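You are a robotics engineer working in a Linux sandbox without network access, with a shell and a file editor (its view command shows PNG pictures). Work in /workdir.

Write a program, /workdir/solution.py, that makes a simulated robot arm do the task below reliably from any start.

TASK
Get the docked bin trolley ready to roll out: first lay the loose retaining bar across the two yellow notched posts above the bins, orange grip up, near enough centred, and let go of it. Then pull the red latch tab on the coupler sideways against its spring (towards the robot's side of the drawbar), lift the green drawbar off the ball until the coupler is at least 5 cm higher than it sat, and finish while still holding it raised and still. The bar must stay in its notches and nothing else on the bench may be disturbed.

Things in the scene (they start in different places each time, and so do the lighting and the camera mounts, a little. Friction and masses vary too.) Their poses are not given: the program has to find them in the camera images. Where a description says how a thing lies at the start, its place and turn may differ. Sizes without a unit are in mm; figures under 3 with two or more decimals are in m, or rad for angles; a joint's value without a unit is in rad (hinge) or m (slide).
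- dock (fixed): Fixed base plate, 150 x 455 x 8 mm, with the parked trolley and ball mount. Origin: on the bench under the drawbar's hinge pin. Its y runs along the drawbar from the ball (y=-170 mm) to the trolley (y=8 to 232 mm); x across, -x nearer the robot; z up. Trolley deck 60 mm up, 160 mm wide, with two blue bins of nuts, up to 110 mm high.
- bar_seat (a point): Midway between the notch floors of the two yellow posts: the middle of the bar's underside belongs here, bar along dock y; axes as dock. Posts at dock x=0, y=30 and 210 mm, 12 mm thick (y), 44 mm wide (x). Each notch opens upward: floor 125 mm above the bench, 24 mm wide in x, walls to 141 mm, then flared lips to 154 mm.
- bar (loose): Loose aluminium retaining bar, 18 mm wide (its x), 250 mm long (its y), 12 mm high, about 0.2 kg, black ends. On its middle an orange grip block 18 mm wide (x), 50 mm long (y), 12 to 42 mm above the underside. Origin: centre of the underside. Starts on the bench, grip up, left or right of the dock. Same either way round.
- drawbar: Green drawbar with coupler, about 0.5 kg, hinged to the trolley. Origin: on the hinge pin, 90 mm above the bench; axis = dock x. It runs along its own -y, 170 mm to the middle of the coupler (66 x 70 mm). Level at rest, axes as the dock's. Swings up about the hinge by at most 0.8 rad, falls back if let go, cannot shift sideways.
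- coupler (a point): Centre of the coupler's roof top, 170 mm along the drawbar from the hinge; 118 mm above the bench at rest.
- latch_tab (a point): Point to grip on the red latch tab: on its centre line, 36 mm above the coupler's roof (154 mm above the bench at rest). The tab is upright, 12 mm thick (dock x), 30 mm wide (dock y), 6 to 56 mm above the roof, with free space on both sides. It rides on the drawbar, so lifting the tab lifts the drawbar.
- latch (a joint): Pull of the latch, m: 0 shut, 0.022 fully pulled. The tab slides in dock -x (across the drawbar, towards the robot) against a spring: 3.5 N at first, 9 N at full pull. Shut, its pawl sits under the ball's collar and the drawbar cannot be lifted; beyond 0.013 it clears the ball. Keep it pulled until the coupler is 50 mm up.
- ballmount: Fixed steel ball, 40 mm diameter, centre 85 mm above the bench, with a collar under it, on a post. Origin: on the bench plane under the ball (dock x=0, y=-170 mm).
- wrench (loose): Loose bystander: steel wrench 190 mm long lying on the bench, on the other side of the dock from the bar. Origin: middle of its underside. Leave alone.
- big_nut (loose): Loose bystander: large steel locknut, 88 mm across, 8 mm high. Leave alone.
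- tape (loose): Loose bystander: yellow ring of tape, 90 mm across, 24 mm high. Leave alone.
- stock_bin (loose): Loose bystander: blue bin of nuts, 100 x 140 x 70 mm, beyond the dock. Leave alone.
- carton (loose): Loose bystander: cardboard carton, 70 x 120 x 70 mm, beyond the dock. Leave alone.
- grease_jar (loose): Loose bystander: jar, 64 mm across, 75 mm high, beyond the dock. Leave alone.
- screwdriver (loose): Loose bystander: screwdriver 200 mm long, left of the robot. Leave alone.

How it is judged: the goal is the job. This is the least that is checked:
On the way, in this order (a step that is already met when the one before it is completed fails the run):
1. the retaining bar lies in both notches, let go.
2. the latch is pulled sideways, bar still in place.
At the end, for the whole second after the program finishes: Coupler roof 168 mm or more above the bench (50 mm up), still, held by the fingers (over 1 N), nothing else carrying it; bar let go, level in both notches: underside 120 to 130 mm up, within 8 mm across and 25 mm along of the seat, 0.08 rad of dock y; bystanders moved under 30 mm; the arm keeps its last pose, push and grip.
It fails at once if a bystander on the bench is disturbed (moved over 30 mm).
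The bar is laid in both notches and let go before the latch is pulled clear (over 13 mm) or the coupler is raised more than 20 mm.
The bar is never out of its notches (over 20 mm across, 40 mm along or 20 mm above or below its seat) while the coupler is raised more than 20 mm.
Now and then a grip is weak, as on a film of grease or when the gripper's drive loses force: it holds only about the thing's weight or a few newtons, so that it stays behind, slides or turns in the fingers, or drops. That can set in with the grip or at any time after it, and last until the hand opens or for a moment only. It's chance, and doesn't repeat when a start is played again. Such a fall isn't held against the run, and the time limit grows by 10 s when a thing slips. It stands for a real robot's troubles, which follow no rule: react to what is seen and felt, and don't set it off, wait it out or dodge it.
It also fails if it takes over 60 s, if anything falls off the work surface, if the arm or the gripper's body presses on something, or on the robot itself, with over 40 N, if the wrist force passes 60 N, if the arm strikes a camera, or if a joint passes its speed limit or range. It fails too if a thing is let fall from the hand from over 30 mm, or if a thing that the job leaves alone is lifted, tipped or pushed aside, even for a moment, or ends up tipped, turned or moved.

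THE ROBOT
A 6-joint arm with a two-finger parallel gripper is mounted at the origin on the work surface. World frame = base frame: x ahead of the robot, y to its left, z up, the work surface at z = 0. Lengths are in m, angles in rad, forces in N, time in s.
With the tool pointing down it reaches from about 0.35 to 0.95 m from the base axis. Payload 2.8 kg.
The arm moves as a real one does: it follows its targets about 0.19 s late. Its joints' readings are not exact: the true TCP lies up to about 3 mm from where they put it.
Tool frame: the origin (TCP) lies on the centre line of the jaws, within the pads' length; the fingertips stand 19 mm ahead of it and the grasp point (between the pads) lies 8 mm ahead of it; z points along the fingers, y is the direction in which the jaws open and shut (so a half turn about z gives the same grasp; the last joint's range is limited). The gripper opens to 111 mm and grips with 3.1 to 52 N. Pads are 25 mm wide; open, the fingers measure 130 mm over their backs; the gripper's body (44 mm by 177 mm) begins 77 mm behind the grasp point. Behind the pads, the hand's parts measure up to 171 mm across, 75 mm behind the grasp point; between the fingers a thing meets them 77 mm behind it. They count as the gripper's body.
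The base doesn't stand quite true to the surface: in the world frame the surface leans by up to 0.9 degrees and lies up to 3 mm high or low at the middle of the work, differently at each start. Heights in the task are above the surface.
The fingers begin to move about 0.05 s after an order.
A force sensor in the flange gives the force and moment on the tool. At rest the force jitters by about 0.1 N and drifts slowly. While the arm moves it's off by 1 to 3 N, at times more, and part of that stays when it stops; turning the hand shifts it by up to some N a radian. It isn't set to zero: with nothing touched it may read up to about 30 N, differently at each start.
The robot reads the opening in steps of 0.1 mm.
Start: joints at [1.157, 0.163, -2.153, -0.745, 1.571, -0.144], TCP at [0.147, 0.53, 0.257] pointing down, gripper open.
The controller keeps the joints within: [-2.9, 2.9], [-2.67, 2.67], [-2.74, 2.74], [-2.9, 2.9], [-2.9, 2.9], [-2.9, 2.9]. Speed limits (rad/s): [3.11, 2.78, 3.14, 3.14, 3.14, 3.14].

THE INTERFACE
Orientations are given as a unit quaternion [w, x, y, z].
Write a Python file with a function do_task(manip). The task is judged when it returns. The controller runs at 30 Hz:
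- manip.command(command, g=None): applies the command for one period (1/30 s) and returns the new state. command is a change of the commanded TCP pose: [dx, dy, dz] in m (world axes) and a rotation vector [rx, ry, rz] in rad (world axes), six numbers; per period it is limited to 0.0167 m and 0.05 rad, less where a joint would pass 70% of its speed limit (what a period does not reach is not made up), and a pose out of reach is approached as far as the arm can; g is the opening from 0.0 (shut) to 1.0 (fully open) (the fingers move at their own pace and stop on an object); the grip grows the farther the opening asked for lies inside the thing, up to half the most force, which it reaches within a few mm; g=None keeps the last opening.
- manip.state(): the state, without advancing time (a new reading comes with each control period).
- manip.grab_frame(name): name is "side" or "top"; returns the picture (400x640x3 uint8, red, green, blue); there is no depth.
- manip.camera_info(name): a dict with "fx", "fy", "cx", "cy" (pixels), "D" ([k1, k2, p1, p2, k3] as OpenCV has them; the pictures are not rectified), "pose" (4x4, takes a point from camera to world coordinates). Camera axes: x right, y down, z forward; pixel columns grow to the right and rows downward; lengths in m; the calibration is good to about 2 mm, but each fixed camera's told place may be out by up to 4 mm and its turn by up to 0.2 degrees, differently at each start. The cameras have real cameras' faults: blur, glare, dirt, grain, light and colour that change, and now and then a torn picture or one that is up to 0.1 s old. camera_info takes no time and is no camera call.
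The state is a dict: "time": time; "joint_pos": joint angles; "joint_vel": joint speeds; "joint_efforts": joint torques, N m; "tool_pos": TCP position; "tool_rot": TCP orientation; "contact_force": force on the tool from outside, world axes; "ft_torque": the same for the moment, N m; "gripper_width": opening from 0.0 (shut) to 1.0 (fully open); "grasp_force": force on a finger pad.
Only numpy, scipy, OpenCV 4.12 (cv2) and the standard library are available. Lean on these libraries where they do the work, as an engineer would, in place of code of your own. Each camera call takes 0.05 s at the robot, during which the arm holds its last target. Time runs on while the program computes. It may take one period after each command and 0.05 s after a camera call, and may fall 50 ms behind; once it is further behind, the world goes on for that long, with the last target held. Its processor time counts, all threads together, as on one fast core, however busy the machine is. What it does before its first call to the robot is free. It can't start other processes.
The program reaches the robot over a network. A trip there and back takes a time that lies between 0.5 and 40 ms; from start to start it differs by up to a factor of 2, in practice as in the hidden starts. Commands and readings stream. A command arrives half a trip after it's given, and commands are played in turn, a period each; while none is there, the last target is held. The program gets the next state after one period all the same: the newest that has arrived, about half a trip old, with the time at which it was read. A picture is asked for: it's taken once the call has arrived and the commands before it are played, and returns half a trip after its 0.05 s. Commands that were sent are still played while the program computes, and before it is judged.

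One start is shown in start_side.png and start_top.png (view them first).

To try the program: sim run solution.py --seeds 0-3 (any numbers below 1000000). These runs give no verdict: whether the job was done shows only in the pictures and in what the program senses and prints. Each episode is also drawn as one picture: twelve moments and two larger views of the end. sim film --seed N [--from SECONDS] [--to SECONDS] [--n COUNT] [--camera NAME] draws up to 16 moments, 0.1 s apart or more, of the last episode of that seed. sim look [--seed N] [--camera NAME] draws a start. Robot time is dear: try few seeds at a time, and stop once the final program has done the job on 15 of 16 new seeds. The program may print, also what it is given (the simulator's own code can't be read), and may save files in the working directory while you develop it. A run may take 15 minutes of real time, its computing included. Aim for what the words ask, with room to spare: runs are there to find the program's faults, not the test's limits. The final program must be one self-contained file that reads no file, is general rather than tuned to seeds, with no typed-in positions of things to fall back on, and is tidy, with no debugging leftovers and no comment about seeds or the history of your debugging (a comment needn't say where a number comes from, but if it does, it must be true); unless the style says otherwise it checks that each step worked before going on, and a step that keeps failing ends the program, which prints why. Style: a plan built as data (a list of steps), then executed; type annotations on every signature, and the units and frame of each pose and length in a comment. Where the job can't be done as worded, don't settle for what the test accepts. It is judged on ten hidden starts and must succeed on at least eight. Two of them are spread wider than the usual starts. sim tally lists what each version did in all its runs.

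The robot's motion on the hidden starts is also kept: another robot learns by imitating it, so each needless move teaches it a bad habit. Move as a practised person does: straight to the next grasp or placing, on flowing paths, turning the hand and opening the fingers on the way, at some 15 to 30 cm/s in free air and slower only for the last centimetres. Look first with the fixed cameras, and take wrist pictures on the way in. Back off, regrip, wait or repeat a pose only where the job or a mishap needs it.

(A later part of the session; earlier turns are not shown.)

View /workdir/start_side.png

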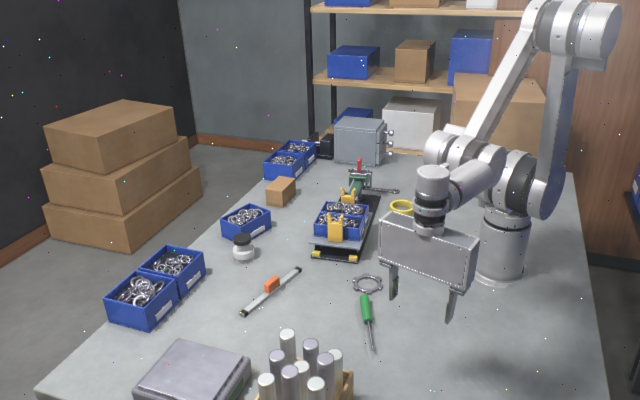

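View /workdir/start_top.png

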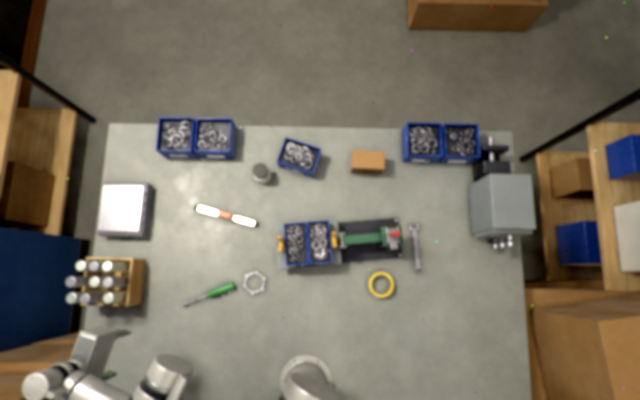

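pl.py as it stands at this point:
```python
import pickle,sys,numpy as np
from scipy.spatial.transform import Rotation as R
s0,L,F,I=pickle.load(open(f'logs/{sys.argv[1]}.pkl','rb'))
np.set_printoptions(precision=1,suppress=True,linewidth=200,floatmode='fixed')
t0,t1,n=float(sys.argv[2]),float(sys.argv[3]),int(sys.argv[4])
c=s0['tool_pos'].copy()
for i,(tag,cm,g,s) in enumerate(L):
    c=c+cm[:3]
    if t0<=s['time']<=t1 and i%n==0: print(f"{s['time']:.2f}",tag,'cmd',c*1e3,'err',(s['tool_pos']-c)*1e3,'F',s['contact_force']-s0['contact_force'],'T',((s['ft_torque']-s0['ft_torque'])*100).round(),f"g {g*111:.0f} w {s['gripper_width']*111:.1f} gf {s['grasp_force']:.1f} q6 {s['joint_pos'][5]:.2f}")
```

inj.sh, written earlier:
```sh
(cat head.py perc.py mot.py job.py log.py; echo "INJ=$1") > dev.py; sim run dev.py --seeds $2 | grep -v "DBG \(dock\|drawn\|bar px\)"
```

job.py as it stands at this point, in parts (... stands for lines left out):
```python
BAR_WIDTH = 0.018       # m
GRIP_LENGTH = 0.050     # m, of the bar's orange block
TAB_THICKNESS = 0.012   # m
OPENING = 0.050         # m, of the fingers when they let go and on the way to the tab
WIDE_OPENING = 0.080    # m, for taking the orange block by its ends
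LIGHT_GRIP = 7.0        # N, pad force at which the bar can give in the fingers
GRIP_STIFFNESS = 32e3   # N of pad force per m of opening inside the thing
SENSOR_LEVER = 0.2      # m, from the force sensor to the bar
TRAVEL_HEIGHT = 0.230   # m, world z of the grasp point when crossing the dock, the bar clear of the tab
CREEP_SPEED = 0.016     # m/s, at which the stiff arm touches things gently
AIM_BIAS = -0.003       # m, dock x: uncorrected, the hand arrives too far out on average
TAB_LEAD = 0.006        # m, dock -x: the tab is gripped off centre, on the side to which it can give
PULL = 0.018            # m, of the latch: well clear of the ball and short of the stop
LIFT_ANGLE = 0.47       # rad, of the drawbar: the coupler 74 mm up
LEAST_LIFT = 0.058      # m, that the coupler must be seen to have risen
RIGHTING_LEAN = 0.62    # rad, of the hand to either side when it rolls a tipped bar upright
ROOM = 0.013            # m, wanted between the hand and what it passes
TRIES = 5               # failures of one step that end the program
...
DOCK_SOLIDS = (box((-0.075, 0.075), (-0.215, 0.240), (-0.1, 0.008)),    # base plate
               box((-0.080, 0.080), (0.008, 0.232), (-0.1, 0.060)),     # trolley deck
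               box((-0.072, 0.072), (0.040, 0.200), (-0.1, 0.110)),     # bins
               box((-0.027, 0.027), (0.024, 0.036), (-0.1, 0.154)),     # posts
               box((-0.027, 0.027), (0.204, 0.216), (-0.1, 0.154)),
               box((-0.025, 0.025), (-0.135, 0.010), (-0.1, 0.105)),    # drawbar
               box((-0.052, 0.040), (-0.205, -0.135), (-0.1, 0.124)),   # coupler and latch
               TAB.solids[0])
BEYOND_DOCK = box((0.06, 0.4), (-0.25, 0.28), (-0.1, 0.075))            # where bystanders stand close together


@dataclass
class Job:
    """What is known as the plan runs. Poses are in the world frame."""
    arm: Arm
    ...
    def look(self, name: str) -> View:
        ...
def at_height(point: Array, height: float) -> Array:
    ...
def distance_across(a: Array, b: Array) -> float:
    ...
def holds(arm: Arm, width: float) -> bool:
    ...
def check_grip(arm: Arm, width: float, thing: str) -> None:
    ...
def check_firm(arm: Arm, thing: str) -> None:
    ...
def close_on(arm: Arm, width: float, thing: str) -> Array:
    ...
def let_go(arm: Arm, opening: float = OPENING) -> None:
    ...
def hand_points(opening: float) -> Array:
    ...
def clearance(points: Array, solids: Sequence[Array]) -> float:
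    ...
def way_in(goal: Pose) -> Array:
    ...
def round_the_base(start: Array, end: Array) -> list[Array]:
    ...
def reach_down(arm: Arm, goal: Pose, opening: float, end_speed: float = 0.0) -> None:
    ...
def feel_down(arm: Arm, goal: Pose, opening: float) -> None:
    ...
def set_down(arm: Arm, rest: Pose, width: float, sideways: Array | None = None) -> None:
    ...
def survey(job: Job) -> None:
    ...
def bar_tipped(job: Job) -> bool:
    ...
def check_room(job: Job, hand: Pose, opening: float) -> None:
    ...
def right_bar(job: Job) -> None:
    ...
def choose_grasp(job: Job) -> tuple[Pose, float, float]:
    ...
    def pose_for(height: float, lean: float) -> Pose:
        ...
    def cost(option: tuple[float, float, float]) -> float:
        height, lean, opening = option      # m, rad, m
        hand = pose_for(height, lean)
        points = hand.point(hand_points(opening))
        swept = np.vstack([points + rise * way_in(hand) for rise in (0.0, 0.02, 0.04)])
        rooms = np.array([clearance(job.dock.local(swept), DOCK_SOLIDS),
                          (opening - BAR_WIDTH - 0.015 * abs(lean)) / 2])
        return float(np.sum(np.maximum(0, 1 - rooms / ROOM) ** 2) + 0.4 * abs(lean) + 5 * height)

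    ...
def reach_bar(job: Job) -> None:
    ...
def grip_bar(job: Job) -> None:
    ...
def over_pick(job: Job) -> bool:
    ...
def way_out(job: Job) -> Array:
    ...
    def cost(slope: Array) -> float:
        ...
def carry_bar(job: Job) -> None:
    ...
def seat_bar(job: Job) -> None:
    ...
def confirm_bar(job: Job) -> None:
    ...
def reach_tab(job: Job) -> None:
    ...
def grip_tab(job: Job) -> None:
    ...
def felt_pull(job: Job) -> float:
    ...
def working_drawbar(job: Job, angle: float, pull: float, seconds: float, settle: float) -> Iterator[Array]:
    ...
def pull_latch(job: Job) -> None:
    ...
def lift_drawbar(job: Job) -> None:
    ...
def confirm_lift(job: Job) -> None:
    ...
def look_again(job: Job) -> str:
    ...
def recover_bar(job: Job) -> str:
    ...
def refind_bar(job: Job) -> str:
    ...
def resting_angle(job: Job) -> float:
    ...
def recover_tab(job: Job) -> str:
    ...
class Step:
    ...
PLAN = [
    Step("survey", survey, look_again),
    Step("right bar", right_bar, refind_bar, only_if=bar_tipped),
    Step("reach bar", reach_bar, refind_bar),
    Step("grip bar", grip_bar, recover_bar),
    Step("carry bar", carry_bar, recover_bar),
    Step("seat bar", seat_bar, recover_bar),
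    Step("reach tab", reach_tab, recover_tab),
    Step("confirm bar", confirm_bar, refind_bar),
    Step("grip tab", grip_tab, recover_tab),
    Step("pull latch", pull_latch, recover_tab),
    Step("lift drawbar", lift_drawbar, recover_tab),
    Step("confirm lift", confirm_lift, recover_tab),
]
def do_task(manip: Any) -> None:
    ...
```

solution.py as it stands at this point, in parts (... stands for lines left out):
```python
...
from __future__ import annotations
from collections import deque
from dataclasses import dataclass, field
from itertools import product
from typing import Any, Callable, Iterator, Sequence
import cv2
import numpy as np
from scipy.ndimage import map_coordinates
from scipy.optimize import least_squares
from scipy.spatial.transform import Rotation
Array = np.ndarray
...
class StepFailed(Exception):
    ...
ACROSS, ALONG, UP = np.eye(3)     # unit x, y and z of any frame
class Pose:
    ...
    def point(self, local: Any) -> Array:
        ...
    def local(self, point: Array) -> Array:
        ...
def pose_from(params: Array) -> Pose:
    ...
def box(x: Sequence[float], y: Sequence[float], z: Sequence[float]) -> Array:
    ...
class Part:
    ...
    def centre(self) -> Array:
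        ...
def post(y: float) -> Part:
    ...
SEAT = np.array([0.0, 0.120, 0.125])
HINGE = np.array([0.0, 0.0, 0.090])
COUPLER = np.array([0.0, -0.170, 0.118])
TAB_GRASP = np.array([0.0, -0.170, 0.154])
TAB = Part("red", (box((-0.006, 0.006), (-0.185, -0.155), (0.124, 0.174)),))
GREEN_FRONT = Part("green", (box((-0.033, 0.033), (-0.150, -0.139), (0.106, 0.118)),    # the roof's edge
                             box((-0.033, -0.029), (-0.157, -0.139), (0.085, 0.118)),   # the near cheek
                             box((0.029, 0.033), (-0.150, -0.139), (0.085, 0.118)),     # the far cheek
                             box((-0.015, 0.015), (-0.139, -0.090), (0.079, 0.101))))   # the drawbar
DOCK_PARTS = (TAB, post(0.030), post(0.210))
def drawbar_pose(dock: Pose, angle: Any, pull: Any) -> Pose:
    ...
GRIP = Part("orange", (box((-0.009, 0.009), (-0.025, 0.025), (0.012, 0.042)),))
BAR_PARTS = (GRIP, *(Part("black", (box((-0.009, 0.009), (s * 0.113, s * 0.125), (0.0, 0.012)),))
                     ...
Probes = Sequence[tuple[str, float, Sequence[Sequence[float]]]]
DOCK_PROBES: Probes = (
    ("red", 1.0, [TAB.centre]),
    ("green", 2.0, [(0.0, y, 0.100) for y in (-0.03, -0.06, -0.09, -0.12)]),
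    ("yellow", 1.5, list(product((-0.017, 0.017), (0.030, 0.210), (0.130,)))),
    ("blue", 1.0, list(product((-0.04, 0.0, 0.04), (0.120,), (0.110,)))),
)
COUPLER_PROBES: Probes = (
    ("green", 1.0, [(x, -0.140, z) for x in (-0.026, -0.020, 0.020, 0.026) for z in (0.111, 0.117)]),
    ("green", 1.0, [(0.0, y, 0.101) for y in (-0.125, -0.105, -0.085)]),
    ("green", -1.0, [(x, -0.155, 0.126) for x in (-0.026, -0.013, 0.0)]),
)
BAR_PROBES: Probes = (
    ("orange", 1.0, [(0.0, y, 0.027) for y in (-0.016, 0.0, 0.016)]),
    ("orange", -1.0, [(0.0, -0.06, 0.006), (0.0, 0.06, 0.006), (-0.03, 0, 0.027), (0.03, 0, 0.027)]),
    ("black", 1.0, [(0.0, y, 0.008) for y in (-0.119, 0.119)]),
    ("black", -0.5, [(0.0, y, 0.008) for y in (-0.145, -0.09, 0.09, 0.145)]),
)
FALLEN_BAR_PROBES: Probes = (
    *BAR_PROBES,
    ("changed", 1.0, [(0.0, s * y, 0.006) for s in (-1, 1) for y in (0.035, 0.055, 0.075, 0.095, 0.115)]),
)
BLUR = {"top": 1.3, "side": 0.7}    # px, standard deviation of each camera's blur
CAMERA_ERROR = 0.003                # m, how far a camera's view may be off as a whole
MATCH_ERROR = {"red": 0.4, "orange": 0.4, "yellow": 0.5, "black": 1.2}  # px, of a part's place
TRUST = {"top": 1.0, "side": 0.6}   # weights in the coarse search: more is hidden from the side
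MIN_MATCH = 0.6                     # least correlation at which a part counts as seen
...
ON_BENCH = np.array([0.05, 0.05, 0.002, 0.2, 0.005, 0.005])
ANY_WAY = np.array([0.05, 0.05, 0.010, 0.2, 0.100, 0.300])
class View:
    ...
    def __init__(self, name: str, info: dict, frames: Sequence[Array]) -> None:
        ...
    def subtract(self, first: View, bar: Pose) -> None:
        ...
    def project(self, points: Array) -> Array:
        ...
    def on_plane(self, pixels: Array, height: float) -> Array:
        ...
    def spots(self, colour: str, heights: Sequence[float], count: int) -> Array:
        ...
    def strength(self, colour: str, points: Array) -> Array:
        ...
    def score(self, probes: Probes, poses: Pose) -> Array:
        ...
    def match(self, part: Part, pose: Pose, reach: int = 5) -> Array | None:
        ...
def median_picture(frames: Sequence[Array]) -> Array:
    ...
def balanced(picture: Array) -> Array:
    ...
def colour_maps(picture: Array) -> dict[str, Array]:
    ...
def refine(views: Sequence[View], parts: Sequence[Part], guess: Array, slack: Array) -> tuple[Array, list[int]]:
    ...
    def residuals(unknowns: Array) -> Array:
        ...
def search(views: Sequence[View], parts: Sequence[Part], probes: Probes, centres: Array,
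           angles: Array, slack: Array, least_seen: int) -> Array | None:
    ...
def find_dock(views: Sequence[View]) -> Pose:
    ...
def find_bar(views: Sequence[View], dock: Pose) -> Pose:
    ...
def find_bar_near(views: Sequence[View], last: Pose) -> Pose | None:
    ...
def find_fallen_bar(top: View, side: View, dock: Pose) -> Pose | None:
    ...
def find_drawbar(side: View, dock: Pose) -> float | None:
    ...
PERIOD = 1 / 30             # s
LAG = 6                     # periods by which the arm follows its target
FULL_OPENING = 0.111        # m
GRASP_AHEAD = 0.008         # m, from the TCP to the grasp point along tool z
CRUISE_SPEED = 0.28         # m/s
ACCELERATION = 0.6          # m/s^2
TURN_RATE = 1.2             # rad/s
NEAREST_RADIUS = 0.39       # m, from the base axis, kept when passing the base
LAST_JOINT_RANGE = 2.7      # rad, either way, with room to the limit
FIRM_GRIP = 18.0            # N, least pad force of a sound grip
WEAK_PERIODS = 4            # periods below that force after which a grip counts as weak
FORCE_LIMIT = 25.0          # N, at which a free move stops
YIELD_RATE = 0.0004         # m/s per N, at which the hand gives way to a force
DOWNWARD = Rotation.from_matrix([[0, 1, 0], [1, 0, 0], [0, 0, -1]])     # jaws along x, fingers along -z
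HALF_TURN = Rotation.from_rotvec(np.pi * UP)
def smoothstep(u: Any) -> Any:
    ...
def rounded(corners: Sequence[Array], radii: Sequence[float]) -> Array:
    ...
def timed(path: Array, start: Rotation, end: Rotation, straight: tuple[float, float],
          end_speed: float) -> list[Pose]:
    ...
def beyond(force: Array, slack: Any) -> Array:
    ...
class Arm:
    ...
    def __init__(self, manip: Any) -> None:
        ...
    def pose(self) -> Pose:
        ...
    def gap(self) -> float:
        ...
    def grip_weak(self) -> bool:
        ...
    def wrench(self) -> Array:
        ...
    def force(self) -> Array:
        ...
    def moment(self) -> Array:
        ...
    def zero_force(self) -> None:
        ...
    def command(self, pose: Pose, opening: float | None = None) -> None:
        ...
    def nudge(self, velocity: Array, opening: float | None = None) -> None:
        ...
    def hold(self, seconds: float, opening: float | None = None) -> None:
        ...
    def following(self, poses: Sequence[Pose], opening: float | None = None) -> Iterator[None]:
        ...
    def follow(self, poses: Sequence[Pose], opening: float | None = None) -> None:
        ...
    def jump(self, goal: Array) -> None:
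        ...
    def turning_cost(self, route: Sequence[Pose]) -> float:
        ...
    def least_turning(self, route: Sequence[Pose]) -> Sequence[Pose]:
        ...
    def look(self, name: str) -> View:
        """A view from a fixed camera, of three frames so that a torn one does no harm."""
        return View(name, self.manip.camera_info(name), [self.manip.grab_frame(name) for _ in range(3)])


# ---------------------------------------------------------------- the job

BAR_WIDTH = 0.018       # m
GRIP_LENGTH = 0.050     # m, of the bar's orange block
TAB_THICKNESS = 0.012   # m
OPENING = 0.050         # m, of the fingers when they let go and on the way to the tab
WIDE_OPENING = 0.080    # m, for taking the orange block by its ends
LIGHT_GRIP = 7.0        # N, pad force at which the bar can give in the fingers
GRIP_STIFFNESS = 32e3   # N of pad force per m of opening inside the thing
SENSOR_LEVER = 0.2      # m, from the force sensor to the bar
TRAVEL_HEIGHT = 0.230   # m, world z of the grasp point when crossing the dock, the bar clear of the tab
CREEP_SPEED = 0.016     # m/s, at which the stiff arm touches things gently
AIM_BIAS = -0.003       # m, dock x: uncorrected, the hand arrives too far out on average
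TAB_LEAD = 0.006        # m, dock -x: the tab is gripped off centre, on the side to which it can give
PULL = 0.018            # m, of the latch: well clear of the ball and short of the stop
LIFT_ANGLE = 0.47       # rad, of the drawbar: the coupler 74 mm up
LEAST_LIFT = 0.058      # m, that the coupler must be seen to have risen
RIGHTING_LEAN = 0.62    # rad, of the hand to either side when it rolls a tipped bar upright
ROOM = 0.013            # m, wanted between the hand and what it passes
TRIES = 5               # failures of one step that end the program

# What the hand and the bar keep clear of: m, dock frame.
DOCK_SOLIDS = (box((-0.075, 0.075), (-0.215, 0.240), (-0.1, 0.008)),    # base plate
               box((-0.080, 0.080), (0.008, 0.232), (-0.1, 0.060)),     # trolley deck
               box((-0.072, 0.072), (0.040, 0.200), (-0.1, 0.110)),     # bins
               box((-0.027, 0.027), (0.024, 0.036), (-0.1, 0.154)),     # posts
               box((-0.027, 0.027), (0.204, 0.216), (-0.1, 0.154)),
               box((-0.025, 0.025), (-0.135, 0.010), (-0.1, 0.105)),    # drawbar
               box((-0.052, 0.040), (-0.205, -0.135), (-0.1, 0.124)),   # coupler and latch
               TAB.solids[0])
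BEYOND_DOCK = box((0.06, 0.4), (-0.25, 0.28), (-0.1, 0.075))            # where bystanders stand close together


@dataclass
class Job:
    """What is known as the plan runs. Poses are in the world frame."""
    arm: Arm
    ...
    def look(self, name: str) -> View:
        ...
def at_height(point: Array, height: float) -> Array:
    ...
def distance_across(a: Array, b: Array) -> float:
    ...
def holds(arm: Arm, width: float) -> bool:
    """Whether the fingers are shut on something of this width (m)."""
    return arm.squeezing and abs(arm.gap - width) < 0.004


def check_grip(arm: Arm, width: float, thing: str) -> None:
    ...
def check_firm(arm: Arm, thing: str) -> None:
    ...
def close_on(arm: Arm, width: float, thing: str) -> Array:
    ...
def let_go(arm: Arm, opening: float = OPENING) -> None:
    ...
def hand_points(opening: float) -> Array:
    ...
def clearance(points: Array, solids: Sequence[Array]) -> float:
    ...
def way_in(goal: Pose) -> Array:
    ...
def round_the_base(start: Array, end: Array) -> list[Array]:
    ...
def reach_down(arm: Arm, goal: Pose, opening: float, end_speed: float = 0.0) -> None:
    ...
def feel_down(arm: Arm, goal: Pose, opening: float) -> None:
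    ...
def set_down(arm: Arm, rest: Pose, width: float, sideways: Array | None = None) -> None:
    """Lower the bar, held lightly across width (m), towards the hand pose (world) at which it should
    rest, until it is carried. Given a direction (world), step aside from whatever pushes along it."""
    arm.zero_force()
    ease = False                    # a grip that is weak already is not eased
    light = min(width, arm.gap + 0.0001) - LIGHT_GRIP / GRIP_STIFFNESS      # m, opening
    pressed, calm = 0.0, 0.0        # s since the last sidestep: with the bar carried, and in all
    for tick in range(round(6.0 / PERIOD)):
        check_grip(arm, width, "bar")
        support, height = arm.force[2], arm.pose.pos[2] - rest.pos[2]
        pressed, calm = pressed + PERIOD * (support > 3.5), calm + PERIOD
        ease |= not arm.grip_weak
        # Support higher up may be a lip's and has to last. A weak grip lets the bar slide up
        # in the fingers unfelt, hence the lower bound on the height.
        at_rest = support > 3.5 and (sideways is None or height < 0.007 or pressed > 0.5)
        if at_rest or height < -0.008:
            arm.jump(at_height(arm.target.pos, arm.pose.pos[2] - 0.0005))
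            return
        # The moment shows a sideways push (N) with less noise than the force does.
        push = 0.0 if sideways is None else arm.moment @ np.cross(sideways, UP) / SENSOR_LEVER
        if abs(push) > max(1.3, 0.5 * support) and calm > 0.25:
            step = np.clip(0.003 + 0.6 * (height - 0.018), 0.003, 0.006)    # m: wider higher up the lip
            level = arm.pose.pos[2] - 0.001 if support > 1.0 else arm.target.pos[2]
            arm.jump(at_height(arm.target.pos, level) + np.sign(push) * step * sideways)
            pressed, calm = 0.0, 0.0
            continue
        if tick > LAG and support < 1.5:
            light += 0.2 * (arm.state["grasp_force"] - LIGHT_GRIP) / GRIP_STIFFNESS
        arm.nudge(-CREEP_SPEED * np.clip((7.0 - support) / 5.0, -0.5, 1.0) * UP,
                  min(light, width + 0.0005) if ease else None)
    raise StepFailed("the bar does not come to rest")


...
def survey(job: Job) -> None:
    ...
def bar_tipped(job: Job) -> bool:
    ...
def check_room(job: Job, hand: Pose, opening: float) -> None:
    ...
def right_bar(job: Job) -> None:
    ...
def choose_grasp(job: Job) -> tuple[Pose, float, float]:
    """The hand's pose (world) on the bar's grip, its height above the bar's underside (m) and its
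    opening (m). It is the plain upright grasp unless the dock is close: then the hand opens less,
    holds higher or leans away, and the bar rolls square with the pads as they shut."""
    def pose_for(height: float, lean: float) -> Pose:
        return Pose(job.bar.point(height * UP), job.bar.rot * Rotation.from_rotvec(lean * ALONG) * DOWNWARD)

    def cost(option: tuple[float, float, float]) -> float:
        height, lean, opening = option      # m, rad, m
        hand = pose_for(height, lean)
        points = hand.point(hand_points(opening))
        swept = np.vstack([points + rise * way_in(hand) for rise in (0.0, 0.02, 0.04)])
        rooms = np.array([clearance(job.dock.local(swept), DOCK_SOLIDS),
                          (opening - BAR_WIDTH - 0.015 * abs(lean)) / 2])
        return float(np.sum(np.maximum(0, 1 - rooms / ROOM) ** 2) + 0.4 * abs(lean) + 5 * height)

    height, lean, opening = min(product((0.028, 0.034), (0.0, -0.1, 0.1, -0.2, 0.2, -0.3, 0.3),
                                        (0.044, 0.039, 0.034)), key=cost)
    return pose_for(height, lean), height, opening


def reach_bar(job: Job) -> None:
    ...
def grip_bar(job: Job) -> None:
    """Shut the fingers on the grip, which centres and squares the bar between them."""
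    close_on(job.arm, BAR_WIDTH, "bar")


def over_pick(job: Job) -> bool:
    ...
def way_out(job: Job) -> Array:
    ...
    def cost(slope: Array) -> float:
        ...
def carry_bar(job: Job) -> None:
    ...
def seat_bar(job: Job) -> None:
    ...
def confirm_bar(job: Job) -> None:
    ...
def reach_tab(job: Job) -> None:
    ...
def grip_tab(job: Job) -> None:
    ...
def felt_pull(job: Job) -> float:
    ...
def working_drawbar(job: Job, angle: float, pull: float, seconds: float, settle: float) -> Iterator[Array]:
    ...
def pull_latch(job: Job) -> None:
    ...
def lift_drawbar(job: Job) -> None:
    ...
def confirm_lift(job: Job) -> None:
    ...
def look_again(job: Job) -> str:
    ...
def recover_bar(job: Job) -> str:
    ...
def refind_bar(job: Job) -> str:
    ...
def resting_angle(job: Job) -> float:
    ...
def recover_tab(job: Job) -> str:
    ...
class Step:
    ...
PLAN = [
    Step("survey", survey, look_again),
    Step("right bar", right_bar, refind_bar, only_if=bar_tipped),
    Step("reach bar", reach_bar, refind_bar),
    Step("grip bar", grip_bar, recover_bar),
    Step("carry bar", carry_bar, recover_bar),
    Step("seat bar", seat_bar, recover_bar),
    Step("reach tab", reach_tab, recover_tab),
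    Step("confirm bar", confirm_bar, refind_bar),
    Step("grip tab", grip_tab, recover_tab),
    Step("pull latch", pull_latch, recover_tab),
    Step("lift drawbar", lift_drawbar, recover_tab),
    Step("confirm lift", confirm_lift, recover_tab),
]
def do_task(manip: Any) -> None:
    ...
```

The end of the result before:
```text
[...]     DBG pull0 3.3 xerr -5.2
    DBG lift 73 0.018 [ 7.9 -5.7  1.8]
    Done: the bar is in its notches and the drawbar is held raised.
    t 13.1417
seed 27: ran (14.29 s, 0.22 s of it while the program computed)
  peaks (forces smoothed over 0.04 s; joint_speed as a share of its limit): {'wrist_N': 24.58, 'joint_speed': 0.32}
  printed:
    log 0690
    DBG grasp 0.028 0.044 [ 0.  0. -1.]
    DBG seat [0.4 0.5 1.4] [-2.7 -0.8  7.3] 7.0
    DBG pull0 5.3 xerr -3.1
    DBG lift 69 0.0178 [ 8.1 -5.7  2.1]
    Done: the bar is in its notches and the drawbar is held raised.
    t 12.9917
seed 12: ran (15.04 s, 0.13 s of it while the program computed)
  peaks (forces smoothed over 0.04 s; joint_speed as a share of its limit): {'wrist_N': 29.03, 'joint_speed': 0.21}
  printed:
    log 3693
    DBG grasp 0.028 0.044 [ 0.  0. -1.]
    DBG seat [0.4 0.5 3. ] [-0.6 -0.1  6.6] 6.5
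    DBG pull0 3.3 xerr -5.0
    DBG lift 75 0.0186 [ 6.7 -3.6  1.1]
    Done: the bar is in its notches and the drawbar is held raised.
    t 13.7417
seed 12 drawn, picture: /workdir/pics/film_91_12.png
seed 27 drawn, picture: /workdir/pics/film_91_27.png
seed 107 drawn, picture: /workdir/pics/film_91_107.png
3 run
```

```bash
cd /workdir; python3 - <<'E'
s=open('job.py').read()
s=s.replace("BEYOND_DOCK = ","BENCH = box((-1.0, 1.0), (-1.0, 1.0), (-0.1, 0.0))\nBEYOND_DOCK = ",1).replace("clearance(job.dock.local(swept), DOCK_SOLIDS)","clearance(job.dock.local(swept), (*DOCK_SOLIDS, BENCH))")
open('job.py','w').write(s)
E
sh inj.sh "{'2555':('carry_bar',.95,20,.25),'4720':('carry_bar',.35,19.5,.3)}
_cg=choose_grasp
def choose_grasp(job):
    if job.arm.manip.k!='8269': return _cg(job)
    return Pose(job.bar.point(.034*UP),job.bar.rot*Rotation.from_rotvec(.3*ALONG)*DOWNWARD),.034,.044" 1,2,3
```

```text
seed 1: ran (14.89 s, 0.52 s of it while the program computed)
  peaks (forces smoothed over 0.04 s; joint_speed as a share of its limit): {'wrist_N': 26.45, 'joint_speed': 0.48}
  printed:
    log 8269
    DBG grasp 0.034 0.044 [-0.19 -0.23 -0.96]
    DBG side 18.2 -3.7 [-3.2 -0.1  4.3]
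    DBG seat [-2.8 -0.3  3.5] [-0.6  0.4  3.5] 23.9
    DBG pull0 11.4 xerr 0.2
    DBG lift 72 0.0185 [ 7.7  1.8 -6.7]
    Done: the bar is in its notches and the drawbar is held raised.
    t 13.5917
seed 2: ran (19.88 s, 0.79 s of it while the program computed)
  peaks (forces smoothed over 0.04 s; joint_speed as a share of its limit): {'wrist_N': 29.96, 'joint_speed': 0.23}
  printed:
    log 4720
    DBG grasp 0.028 0.044 [ 0.  0. -1.]
    4.4 s, carry bar: the grip on the bar is weak
    4.7 s, carry bar: the bar is not in the fingers (opening 14 mm)
    DBG refound [0.544 0.367 0.001] [2.87 0.   0.  ] dock [-0.017  0.488  0.002]
    DBG grasp 0.028 0.044 [ 0.  0. -1.]
    DBG side 19.9 -4.6 [-4.6  0.3  4.5]
    DBG seat [-3.5  0.9 -0.2] [-2.5  0.6 12.4] 7.3
    DBG pull0 5.3 xerr -7.3
    DBG lift 74 0.0177 [ 7.9 -0.9 -7.3]
    Done: the bar is in its notches and the drawbar is held raised.
    t 18.5833
seed 3: ran (13.02 s, 2.13 s of it while the program computed)
  peaks (forces smoothed over 0.04 s; joint_speed as a share of its limit): {'wrist_N': 5.55, 'joint_speed': 0.26}
  printed:
    log 2555
    DBG grasp 0.028 0.044 [ 0.  0. -1.]
    5.2 s, carry bar: the bar is not in the fingers (opening 11 mm)
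    DBG refound [0.616 0.294 0.009] [ 3.1   0.   -1.57] dock [0.067 0.383 0.009]
    8.0 s, right bar: the bar has fallen where the hand has no room to take it
    DBG refound [0.616 0.295 0.009] [ 3.09  0.   -1.57] dock [0.067 0.383 0.009]
    8.9 s, right bar: the bar has fallen where the hand has no room to take it
    DBG refound [0.615 0.295 0.009] [ 3.09  0.   -1.57] dock [0.067 0.383 0.009]
    9.6 s, right bar: the bar has fallen where the hand has no room to take it
    DBG refound [0.616 0.293 0.009] [ 3.13  0.   -1.57] dock [0.068 0.381 0.009]
    10.4 s, right bar: the bar has fallen where the hand has no room to take it
    DBG refound [0.616 0.295 0.009] [ 3.09  0.   -1.57] dock [0.067 0.383 0.009]
    11.3 s, right bar: the bar has fallen where the hand has no room to take it
    Stopped: 'right bar' failed 5 times, the last time because the bar has fallen where the hand has no room to take it.
    t 11.725
seed 1 drawn, picture: /workdir/pics/film_94_1.png
seed 2 drawn, picture: /workdir/pics/film_94_2.png
seed 3 drawn, picture: /workdir/pics/film_94_3.png
3 run
```

```bash
cd /workdir; python3 pl.py 8269 3.0 8.6 6 | cut -c1-140;  python3 pl.py 2076 3.2 8 9 | cut -c1-140
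```

```text
3.09 reach_bar cmd [455.2 367.0  43.1] err [ 5.6  6.0 16.9] F [ 1.6  4.8 -1.5] T [ 16.0 -19.0   3.0] g 44 w 44.0 gf 0.0 q6 -1.87
3.29 grip_bar cmd [455.1 366.9  42.5] err [1.8 2.0 4.6] F [ 2.2  4.8 -1.1] T [ 17.0 -19.0   3.0] g 0 w 43.6 gf 0.0 q6 -1.87
3.49 grip_bar cmd [455.1 366.9  42.5] err [1.0 1.0 2.2] F [ 2.6  4.6 -0.3] T [ 15.0 -24.0   5.0] g 0 w 22.7 gf 0.0 q6 -1.87
3.69 carry_bar cmd [455.1 366.9  45.5] err [ 1.2  1.1 -0.8] F [0.6 4.0 6.8] T [-32.0  38.0  -2.0] g 0 w 20.6 gf 24.5 q6 -1.87
3.89 carry_bar cmd [455.1 366.9  69.2] err [ -0.1   0.4 -23.5] F [ 1.9  4.6 -3.4] T [ 29.0 -26.0   3.0] g 0 w 20.6 gf 23.8 q6 -1.87
4.09 carry_bar cmd [455.1 366.9 116.4] err [ -3.4  -1.8 -45.7] F [ 2.3  4.6 -4.2] T [ 28.0 -30.0   2.0] g 0 w 20.6 gf 23.8 q6 -1.87
4.29 carry_bar cmd [455.1 366.2 172.1] err [ -3.3  -1.0 -54.3] F [ 2.1  4.8 -3.2] T [ 27.0 -27.0   2.0] g 0 w 20.6 gf 23.8 q6 -1.87
4.49 carry_bar cmd [456.3 346.9 217.6] err [ -3.0  15.2 -45.6] F [ 2.1  5.7 -2.5] T [ 30.0 -25.0   2.0] g 0 w 20.6 gf 23.8 q6 -1.87
4.69 carry_bar cmd [459.0 301.1 237.1] err [  0.2  40.6 -19.3] F [ 3.5  4.9 -1.8] T [ 33.0 -30.0   3.0] g 0 w 20.6 gf 23.8 q6 -1.83
4.89 carry_bar cmd [462.1 245.0 237.9] err [-2.5 49.3 -4.2] F [ 2.0  4.0 -2.4] T [ 18.0 -20.0   3.0] g 0 w 20.6 gf 23.8 q6 -1.76
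5.09 carry_bar cmd [465.2 189.0 238.0] err [-2.5 50.3 -1.5] F [ 1.5  3.2 -1.5] T [ 10.0 -14.0   2.0] g 0 w 20.6 gf 23.7 q6 -1.67
5.29 carry_bar cmd [468.4 134.1 238.0] err [-2.8 49.4 -1.4] F [ 0.6  1.4 -2.0] T [ 4.0 -6.0  2.0] g 0 w 20.6 gf 23.7 q6 -1.61
5.49 carry_bar cmd [470.6  98.5 227.0] err [-2.1 33.1  9.0] F [ 1.4  1.4 -1.7] T [-4.0 -2.0  2.0] g 0 w 20.6 gf 23.7 q6 -1.62
5.69 carry_bar cmd [471.2  90.2 208.2] err [-0.0 10.0 20.1] F [ 1.0  0.9 -1.3] T [-5.0 -1.0  1.0] g 0 w 20.6 gf 23.7 q6 -1.66
5.89 carry_bar cmd [471.2  89.4 198.7] err [-0.3  1.4 11.9] F [ 0.7  1.6 -2.2] T [-1.0  0.0  1.0] g 0 w 20.6 gf 23.7 q6 -1.68
6.09 seat_bar cmd [471.2  89.4 194.4] err [-0.0  0.5  5.8] F [ 1.3  1.7 -1.7] T [ 2.0 -1.0  1.0] g 18 w 20.6 gf 23.7 q6 -1.68
6.29 seat_bar cmd [471.2  89.4 191.2] err [0.2 0.4 4.2] F [ 0.6  1.8 -1.7] T [1.0 0.0 2.0] g 18 w 20.6 gf 23.7 q6 -1.68
6.49 seat_bar cmd [471.2  89.4 188.0] err [0.2 0.4 3.9] F [ 1.3  1.1 -1.8] T [ 2.0 -1.0  1.0] g 18 w 20.6 gf 23.7 q6 -1.68
6.69 seat_bar cmd [471.2  89.4 184.8] err [0.2 0.4 3.6] F [ 1.1  1.5 -0.9] T [ 2.0 -1.0  1.0] g 18 w 20.6 gf 23.7 q6 -1.68
6.89 seat_bar cmd [468.1  89.0 185.5] err [ 3.0  0.7 -0.3] F [-8.6 -0.2  9.5] T [-39.0 206.0  -4.0] g 18 w 20.4 gf 23.9 q6 -1.68
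7.09 seat_bar cmd [468.1  89.0 183.4] err [ 0.1  0.7 -0.5] F [ 1.5  1.1 -1.7] T [ 1.0 -2.0  1.0] g 18 w 20.4 gf 23.8 q6 -1.69
7.29 seat_bar cmd [468.1  89.0 180.2] err [0.3 0.3 3.3] F [ 1.0  0.8 -1.7] T [ 0.0 -0.0  2.0] g 18 w 20.4 gf 23.8 q6 -1.69
7.49 seat_bar cmd [468.1  89.0 177.0] err [0.9 0.1 5.7] F [ 0.7  1.4 -1.3] T [2.0 0.0 2.0] g 18 w 20.4 gf 23.8 q6 -1.69
7.69 seat_bar cmd [468.1  89.0 173.8] err [0.3 0.1 3.7] F [ 1.3  1.2 -1.7] T [ 1.0 -2.0  1.0] g 18 w 20.4 gf 23.8 q6 -1.69
7.89 seat_bar cmd [468.1  89.0 170.6] err [0.2 0.1 3.5] F [ 1.4  1.1 -1.5] T [ 1.0 -1.0  1.0] g 18 w 20.4 gf 23.8 q6 -1.69
8.09 seat_bar cmd [468.1  89.0 171.0] err [0.7 0.1 0.3] F [-1.1  1.3  8.9] T [-5.0 46.0 -0.0] g 18 w 20.4 gf 24.0 q6 -1.69
8.29 seat_bar cmd [468.1  89.0 171.0] err [1.1 0.2 0.0] F [1.4 1.5 0.7] T [  2.0 -10.0   2.0] g 50 w 33.7 gf 0.2 q6 -1.69
8.49 reach_tab cmd [468.1  89.0 179.3] err [-0.4  0.2 -9.4] F [1.6 1.4 0.2] T [ 1.0 -4.0  1.0] g 50 w 49.5 gf 0.0 q6 -1.69
3.49 grip_bar cmd [574.5 284.6  40.7] err [-0.4  0.2  2.8] F [ 0.1 -0.1  0.4] T [-1.0 10.0  0.0] g 0 w 36.3 gf 0.0 q6 -0.60
3.79 carry_bar cmd [574.3 284.6  42.0] err [1.0 0.4 0.8] F [-1.4 -0.7  5.9] T [-20.0  36.0  -5.0] g 0 w 18.6 gf 25.6 q6 -0.60
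4.09 carry_bar cmd [567.1 286.4  79.2] err [  7.3  -1.7 -29.2] F [ 0.7  0.5 -3.3] T [ 6.0 13.0  1.0] g 0 w 18.6 gf 25.2 q6 -0.60
4.39 carry_bar cmd [551.9 290.2 157.2] err [ 14.6  -5.6 -47.5] F [ 0.6 -0.5 -3.0] T [ 5.0 13.0  1.0] g 0 w 18.6 gf 25.2 q6 -0.59
4.69 carry_bar cmd [558.4 276.8 222.8] err [ -5.6   8.1 -36.1] F [-0.0  0.0 -3.1] T [ 7.0 25.0 -1.0] g 0 w 18.6 gf 25.2 q6 -0.61
4.99 carry_bar cmd [612.7 228.6 238.0] err [-34.7  31.7  -5.3] F [-0.1  0.9 -3.5] T [ 6.0 13.0  1.0] g 0 w 18.6 gf 25.2 q6 -0.83
5.29 carry_bar cmd [662.0 186.4 228.8] err [-26.4  23.7  13.8] F [ 0.6  0.3 -2.4] T [-5.0 -3.0  4.0] g 0 w 18.5 gf 25.2 q6 -1.09
5.59 carry_bar cmd [670.2 179.5 202.0] err [-6.2  3.7 14.1] F [ 0.9  0.1 -2.4] T [-6.0 -6.0  6.0] g 0 w 18.5 gf 25.2 q6 -1.17
5.89 carry_bar cmd [670.3 179.4 192.9] err [0.8 1.1 7.2] F [ 1.2  0.6 -2.5] T [-1.0 -1.0  6.0] g 0 w 18.5 gf 25.2 q6 -1.18
6.19 seat_bar cmd [670.3 179.4 188.1] err [1.7 0.8 5.7] F [ 0.6 -0.0 -2.6] T [-2.0  2.0  5.0] g 18 w 18.5 gf 25.2 q6 -1.18
6.49 seat_bar cmd [670.3 179.4 183.3] err [0.5 0.5 3.9] F [ 0.6  0.2 -2.6] T [0.0 0.0 5.0] g 18 w 18.8 gf 12.3 q6 -1.18
6.79 seat_bar cmd [670.3 179.4 178.5] err [0.2 0.4 3.6] F [ 1.2  1.1 -1.8] T [-3.0 -0.0  7.0] g 18 w 18.8 gf 12.2 q6 -1.18
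7.09 seat_bar cmd [670.3 179.4 173.7] err [0.2 0.4 3.5] F [ 0.9  0.8 -2.1] T [-4.0 -1.0  6.0] g 18 w 18.8 gf 12.2 q6 -1.18
7.39 seat_bar cmd [670.3 179.4 168.9] err [0.1 0.4 3.5] F [ 0.4  0.7 -1.9] T [-3.0 -1.0  6.0] g 18 w 18.8 gf 12.2 q6 -1.18
7.69 seat_bar cmd [670.3 179.4 164.1] err [0.4 0.4 3.8] F [-0.6  0.4  4.5] T [-3.0 32.0  7.0] g 18 w 18.8 gf 12.7 q6 -1.18
7.99 reach_tab cmd [670.3 179.4 168.0] err [ 1.0  0.5 -0.3] F [1.4 0.7 0.8] T [-3.0  1.0  8.0] g 50 w 40.2 gf 0.0 q6 -1.18
```

```bash
cd /workdir; python3 - <<'E'
s=open('job.py').read()
s=s.replace("    light = min(width, arm.gap + 0.0001) - LIGHT_GRIP / GRIP_STIFFNESS      # m, opening\n","    light, widest = arm.gap - 0.0001, arm.gap + 0.001   # m, openings; the first is trimmed by the pad force\n")
s=s.replace("""* UP,
                  min(light, width + 0.0005) if ease else None)""","""* UP, min(light, widest) if ease else None)""")
s=s.replace("abs(arm.gap - width) < 0.004","-0.004 < arm.gap - width < 0.006").replace('''    """Whether the fingers are shut on something of this width (m)."""''','''    """Whether the fingers are shut on something of this width (m), which may sit a little askew."""''')
s=s.replace("holds higher or leans away, and the bar rolls square with the pads as they shut.","holds higher or leans away.").replace("Shut the fingers on the grip, which centres and squares the bar between them.","Shut the fingers on the grip, which centres the bar between them.")
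s=s.replace("box((0.06, 0.4), (-0.25, 0.28), (-0.1, 0.075))            #","box((0.06, 0.4), (-0.2, 0.22), (-0.1, 0.06))              #")
s=s.replace("# What the hand and the bar keep","\n# What the hand and the bar keep").replace("\n\n\n# What the hand","\n\n# What the hand")
open('job.py','w').write(s)
E
sh inj.sh "{'2555':('carry_bar',.95,20,.25)}" 3,107 | grep -v picture; cat head.py perc.py mot.py job.py | grep -v DBG > solution.py; awk 'length>120' solution.py; sim run solution.py --seeds 200-207 | grep -v printed
```

```text
seed 3: ran (43.46 s, 0.52 s of it while the program computed)
  peaks (forces smoothed over 0.04 s; joint_speed as a share of its limit): {'wrist_N': 31.86, 'joint_speed': 0.7}
  printed:
    log 2555
    DBG grasp 0.028 0.044 [ 0.  0. -1.]
    5.1 s, carry bar: the bar is not in the fingers (opening 11 mm)
    DBG refound [0.617 0.294 0.009] [ 3.12  0.   -1.57] dock [0.069 0.382 0.009]
    DBG touch [0.0002 0.0004 0.    ] [-0.3  0.4 -0. ]
    14.5 s, right bar: the bar is not in the fingers (opening 39 mm)
    DBG refound [0.609 0.287 0.009] [ 3.1   0.   -1.57] dock [0.06  0.376 0.009]
    DBG touch [ 0.0002  0.0004 -0.    ] [0.2 0.2 0.4]
    DBG seat [ 0.6  0.2 -4.5] [-0.6 -1.7  4.1] 1.4
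    DBG refound [ 0.574  0.317 -0.001] [3.02 0.   0.  ] dock [ 0.03   0.412 -0.001]
    DBG grasp 0.028 0.044 [ 0.  0. -1.]
    DBG seat [1.  0.3 0.3] [-2.  -0.1  9.6] 5.0
    DBG pull0 5.3 xerr -2.3
    DBG lift 73 0.0181 [ 7.1 -0.3 -1.5]
    Done: the bar is in its notches and the drawbar is held raised.
    t 42.1583
seed 107: ran (14.37 s, 0.12 s of it while the program computed)
  peaks (forces smoothed over 0.04 s; joint_speed as a share of its limit): {'wrist_N': 27.55, 'joint_speed': 0.33}
  printed:
    log 2076
    DBG grasp 0.034 0.039 [ 0.08 -0.06 -1.  ]
    DBG seat [0.4 0.4 1.9] [-1.7 -0.2  7. ] 7.6
    DBG pull0 3.3 xerr -5.0
    DBG lift 72 0.018 [ 7.9 -5.8  2.5]
    Done: the bar is in its notches and the drawbar is held raised.
    t 13.0667
2 run
seed 200: ran (18.61 s, 0.23 s of it while the program computed)
  peaks (forces smoothed over 0.04 s; joint_speed as a share of its limit): {'wrist_N': 23.94, 'joint_speed': 0.24}
    Done: the bar is in its notches and the drawbar is held raised.
seed 201: ran (14.52 s, 0.18 s of it while the program computed)
  peaks (forces smoothed over 0.04 s; joint_speed as a share of its limit): {'wrist_N': 27.02, 'joint_speed': 0.27}
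    Done: the bar is in its notches and the drawbar is held raised.
seed 202: ran (14.92 s, 0.28 s of it while the program computed)
  peaks (forces smoothed over 0.04 s; joint_speed as a share of its limit): {'wrist_N': 28.73, 'joint_speed': 0.53}
    Done: the bar is in its notches and the drawbar is held raised.
seed 203: ran (18.07 s, 0.26 s of it while the program computed)
  peaks (forces smoothed over 0.04 s; joint_speed as a share of its limit): {'wrist_N': 26.85, 'joint_speed': 0.23}
    Done: the bar is in its notches and the drawbar is held raised.
seed 204: ran (17.65 s, 0.38 s of it while the program computed)
  peaks (forces smoothed over 0.04 s; joint_speed as a share of its limit): {'wrist_N': 26.0, 'joint_speed': 0.25}
    Done: the bar is in its notches and the drawbar is held raised.
seed 205: ran (15.57 s, 0.33 s of it while the program computed)
  peaks (forces smoothed over 0.04 s; joint_speed as a share of its limit): {'wrist_N': 33.97, 'joint_speed': 0.36}
    Done: the bar is in its notches and the drawbar is held raised.
seed 206: ran (14.62 s, 0.38 s of it while the program computed)
  peaks (forces smoothed over 0.04 s; joint_speed as a share of its limit): {'wrist_N': 29.53, 'joint_speed': 0.41}
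    Done: the bar is in its notches and the drawbar is held raised.
seed 207: ran (15.32 s, 0.21 s of it while the program computed)
  peaks (forces smoothed over 0.04 s; joint_speed as a share of its limit): {'wrist_N': 29.71, 'joint_speed': 0.51}
    Done: the bar is in its notches and the drawbar is held raised.
seed 200 drawn, picture: /workdir/pics/film_104_200.png
seed 201 drawn, picture: /workdir/pics/film_104_201.png
seed 202 drawn, picture: /workdir/pics/film_104_202.png
seed 203 drawn, picture: /workdir/pics/film_104_203.png
seed 204 drawn, picture: /workdir/pics/film_104_204.png
seed 205 drawn, picture: /workdir/pics/film_104_205.png
seed 206 drawn, picture: /workdir/pics/film_104_206.png
seed 207 drawn, picture: /workdir/pics/film_104_207.png
8 run
```

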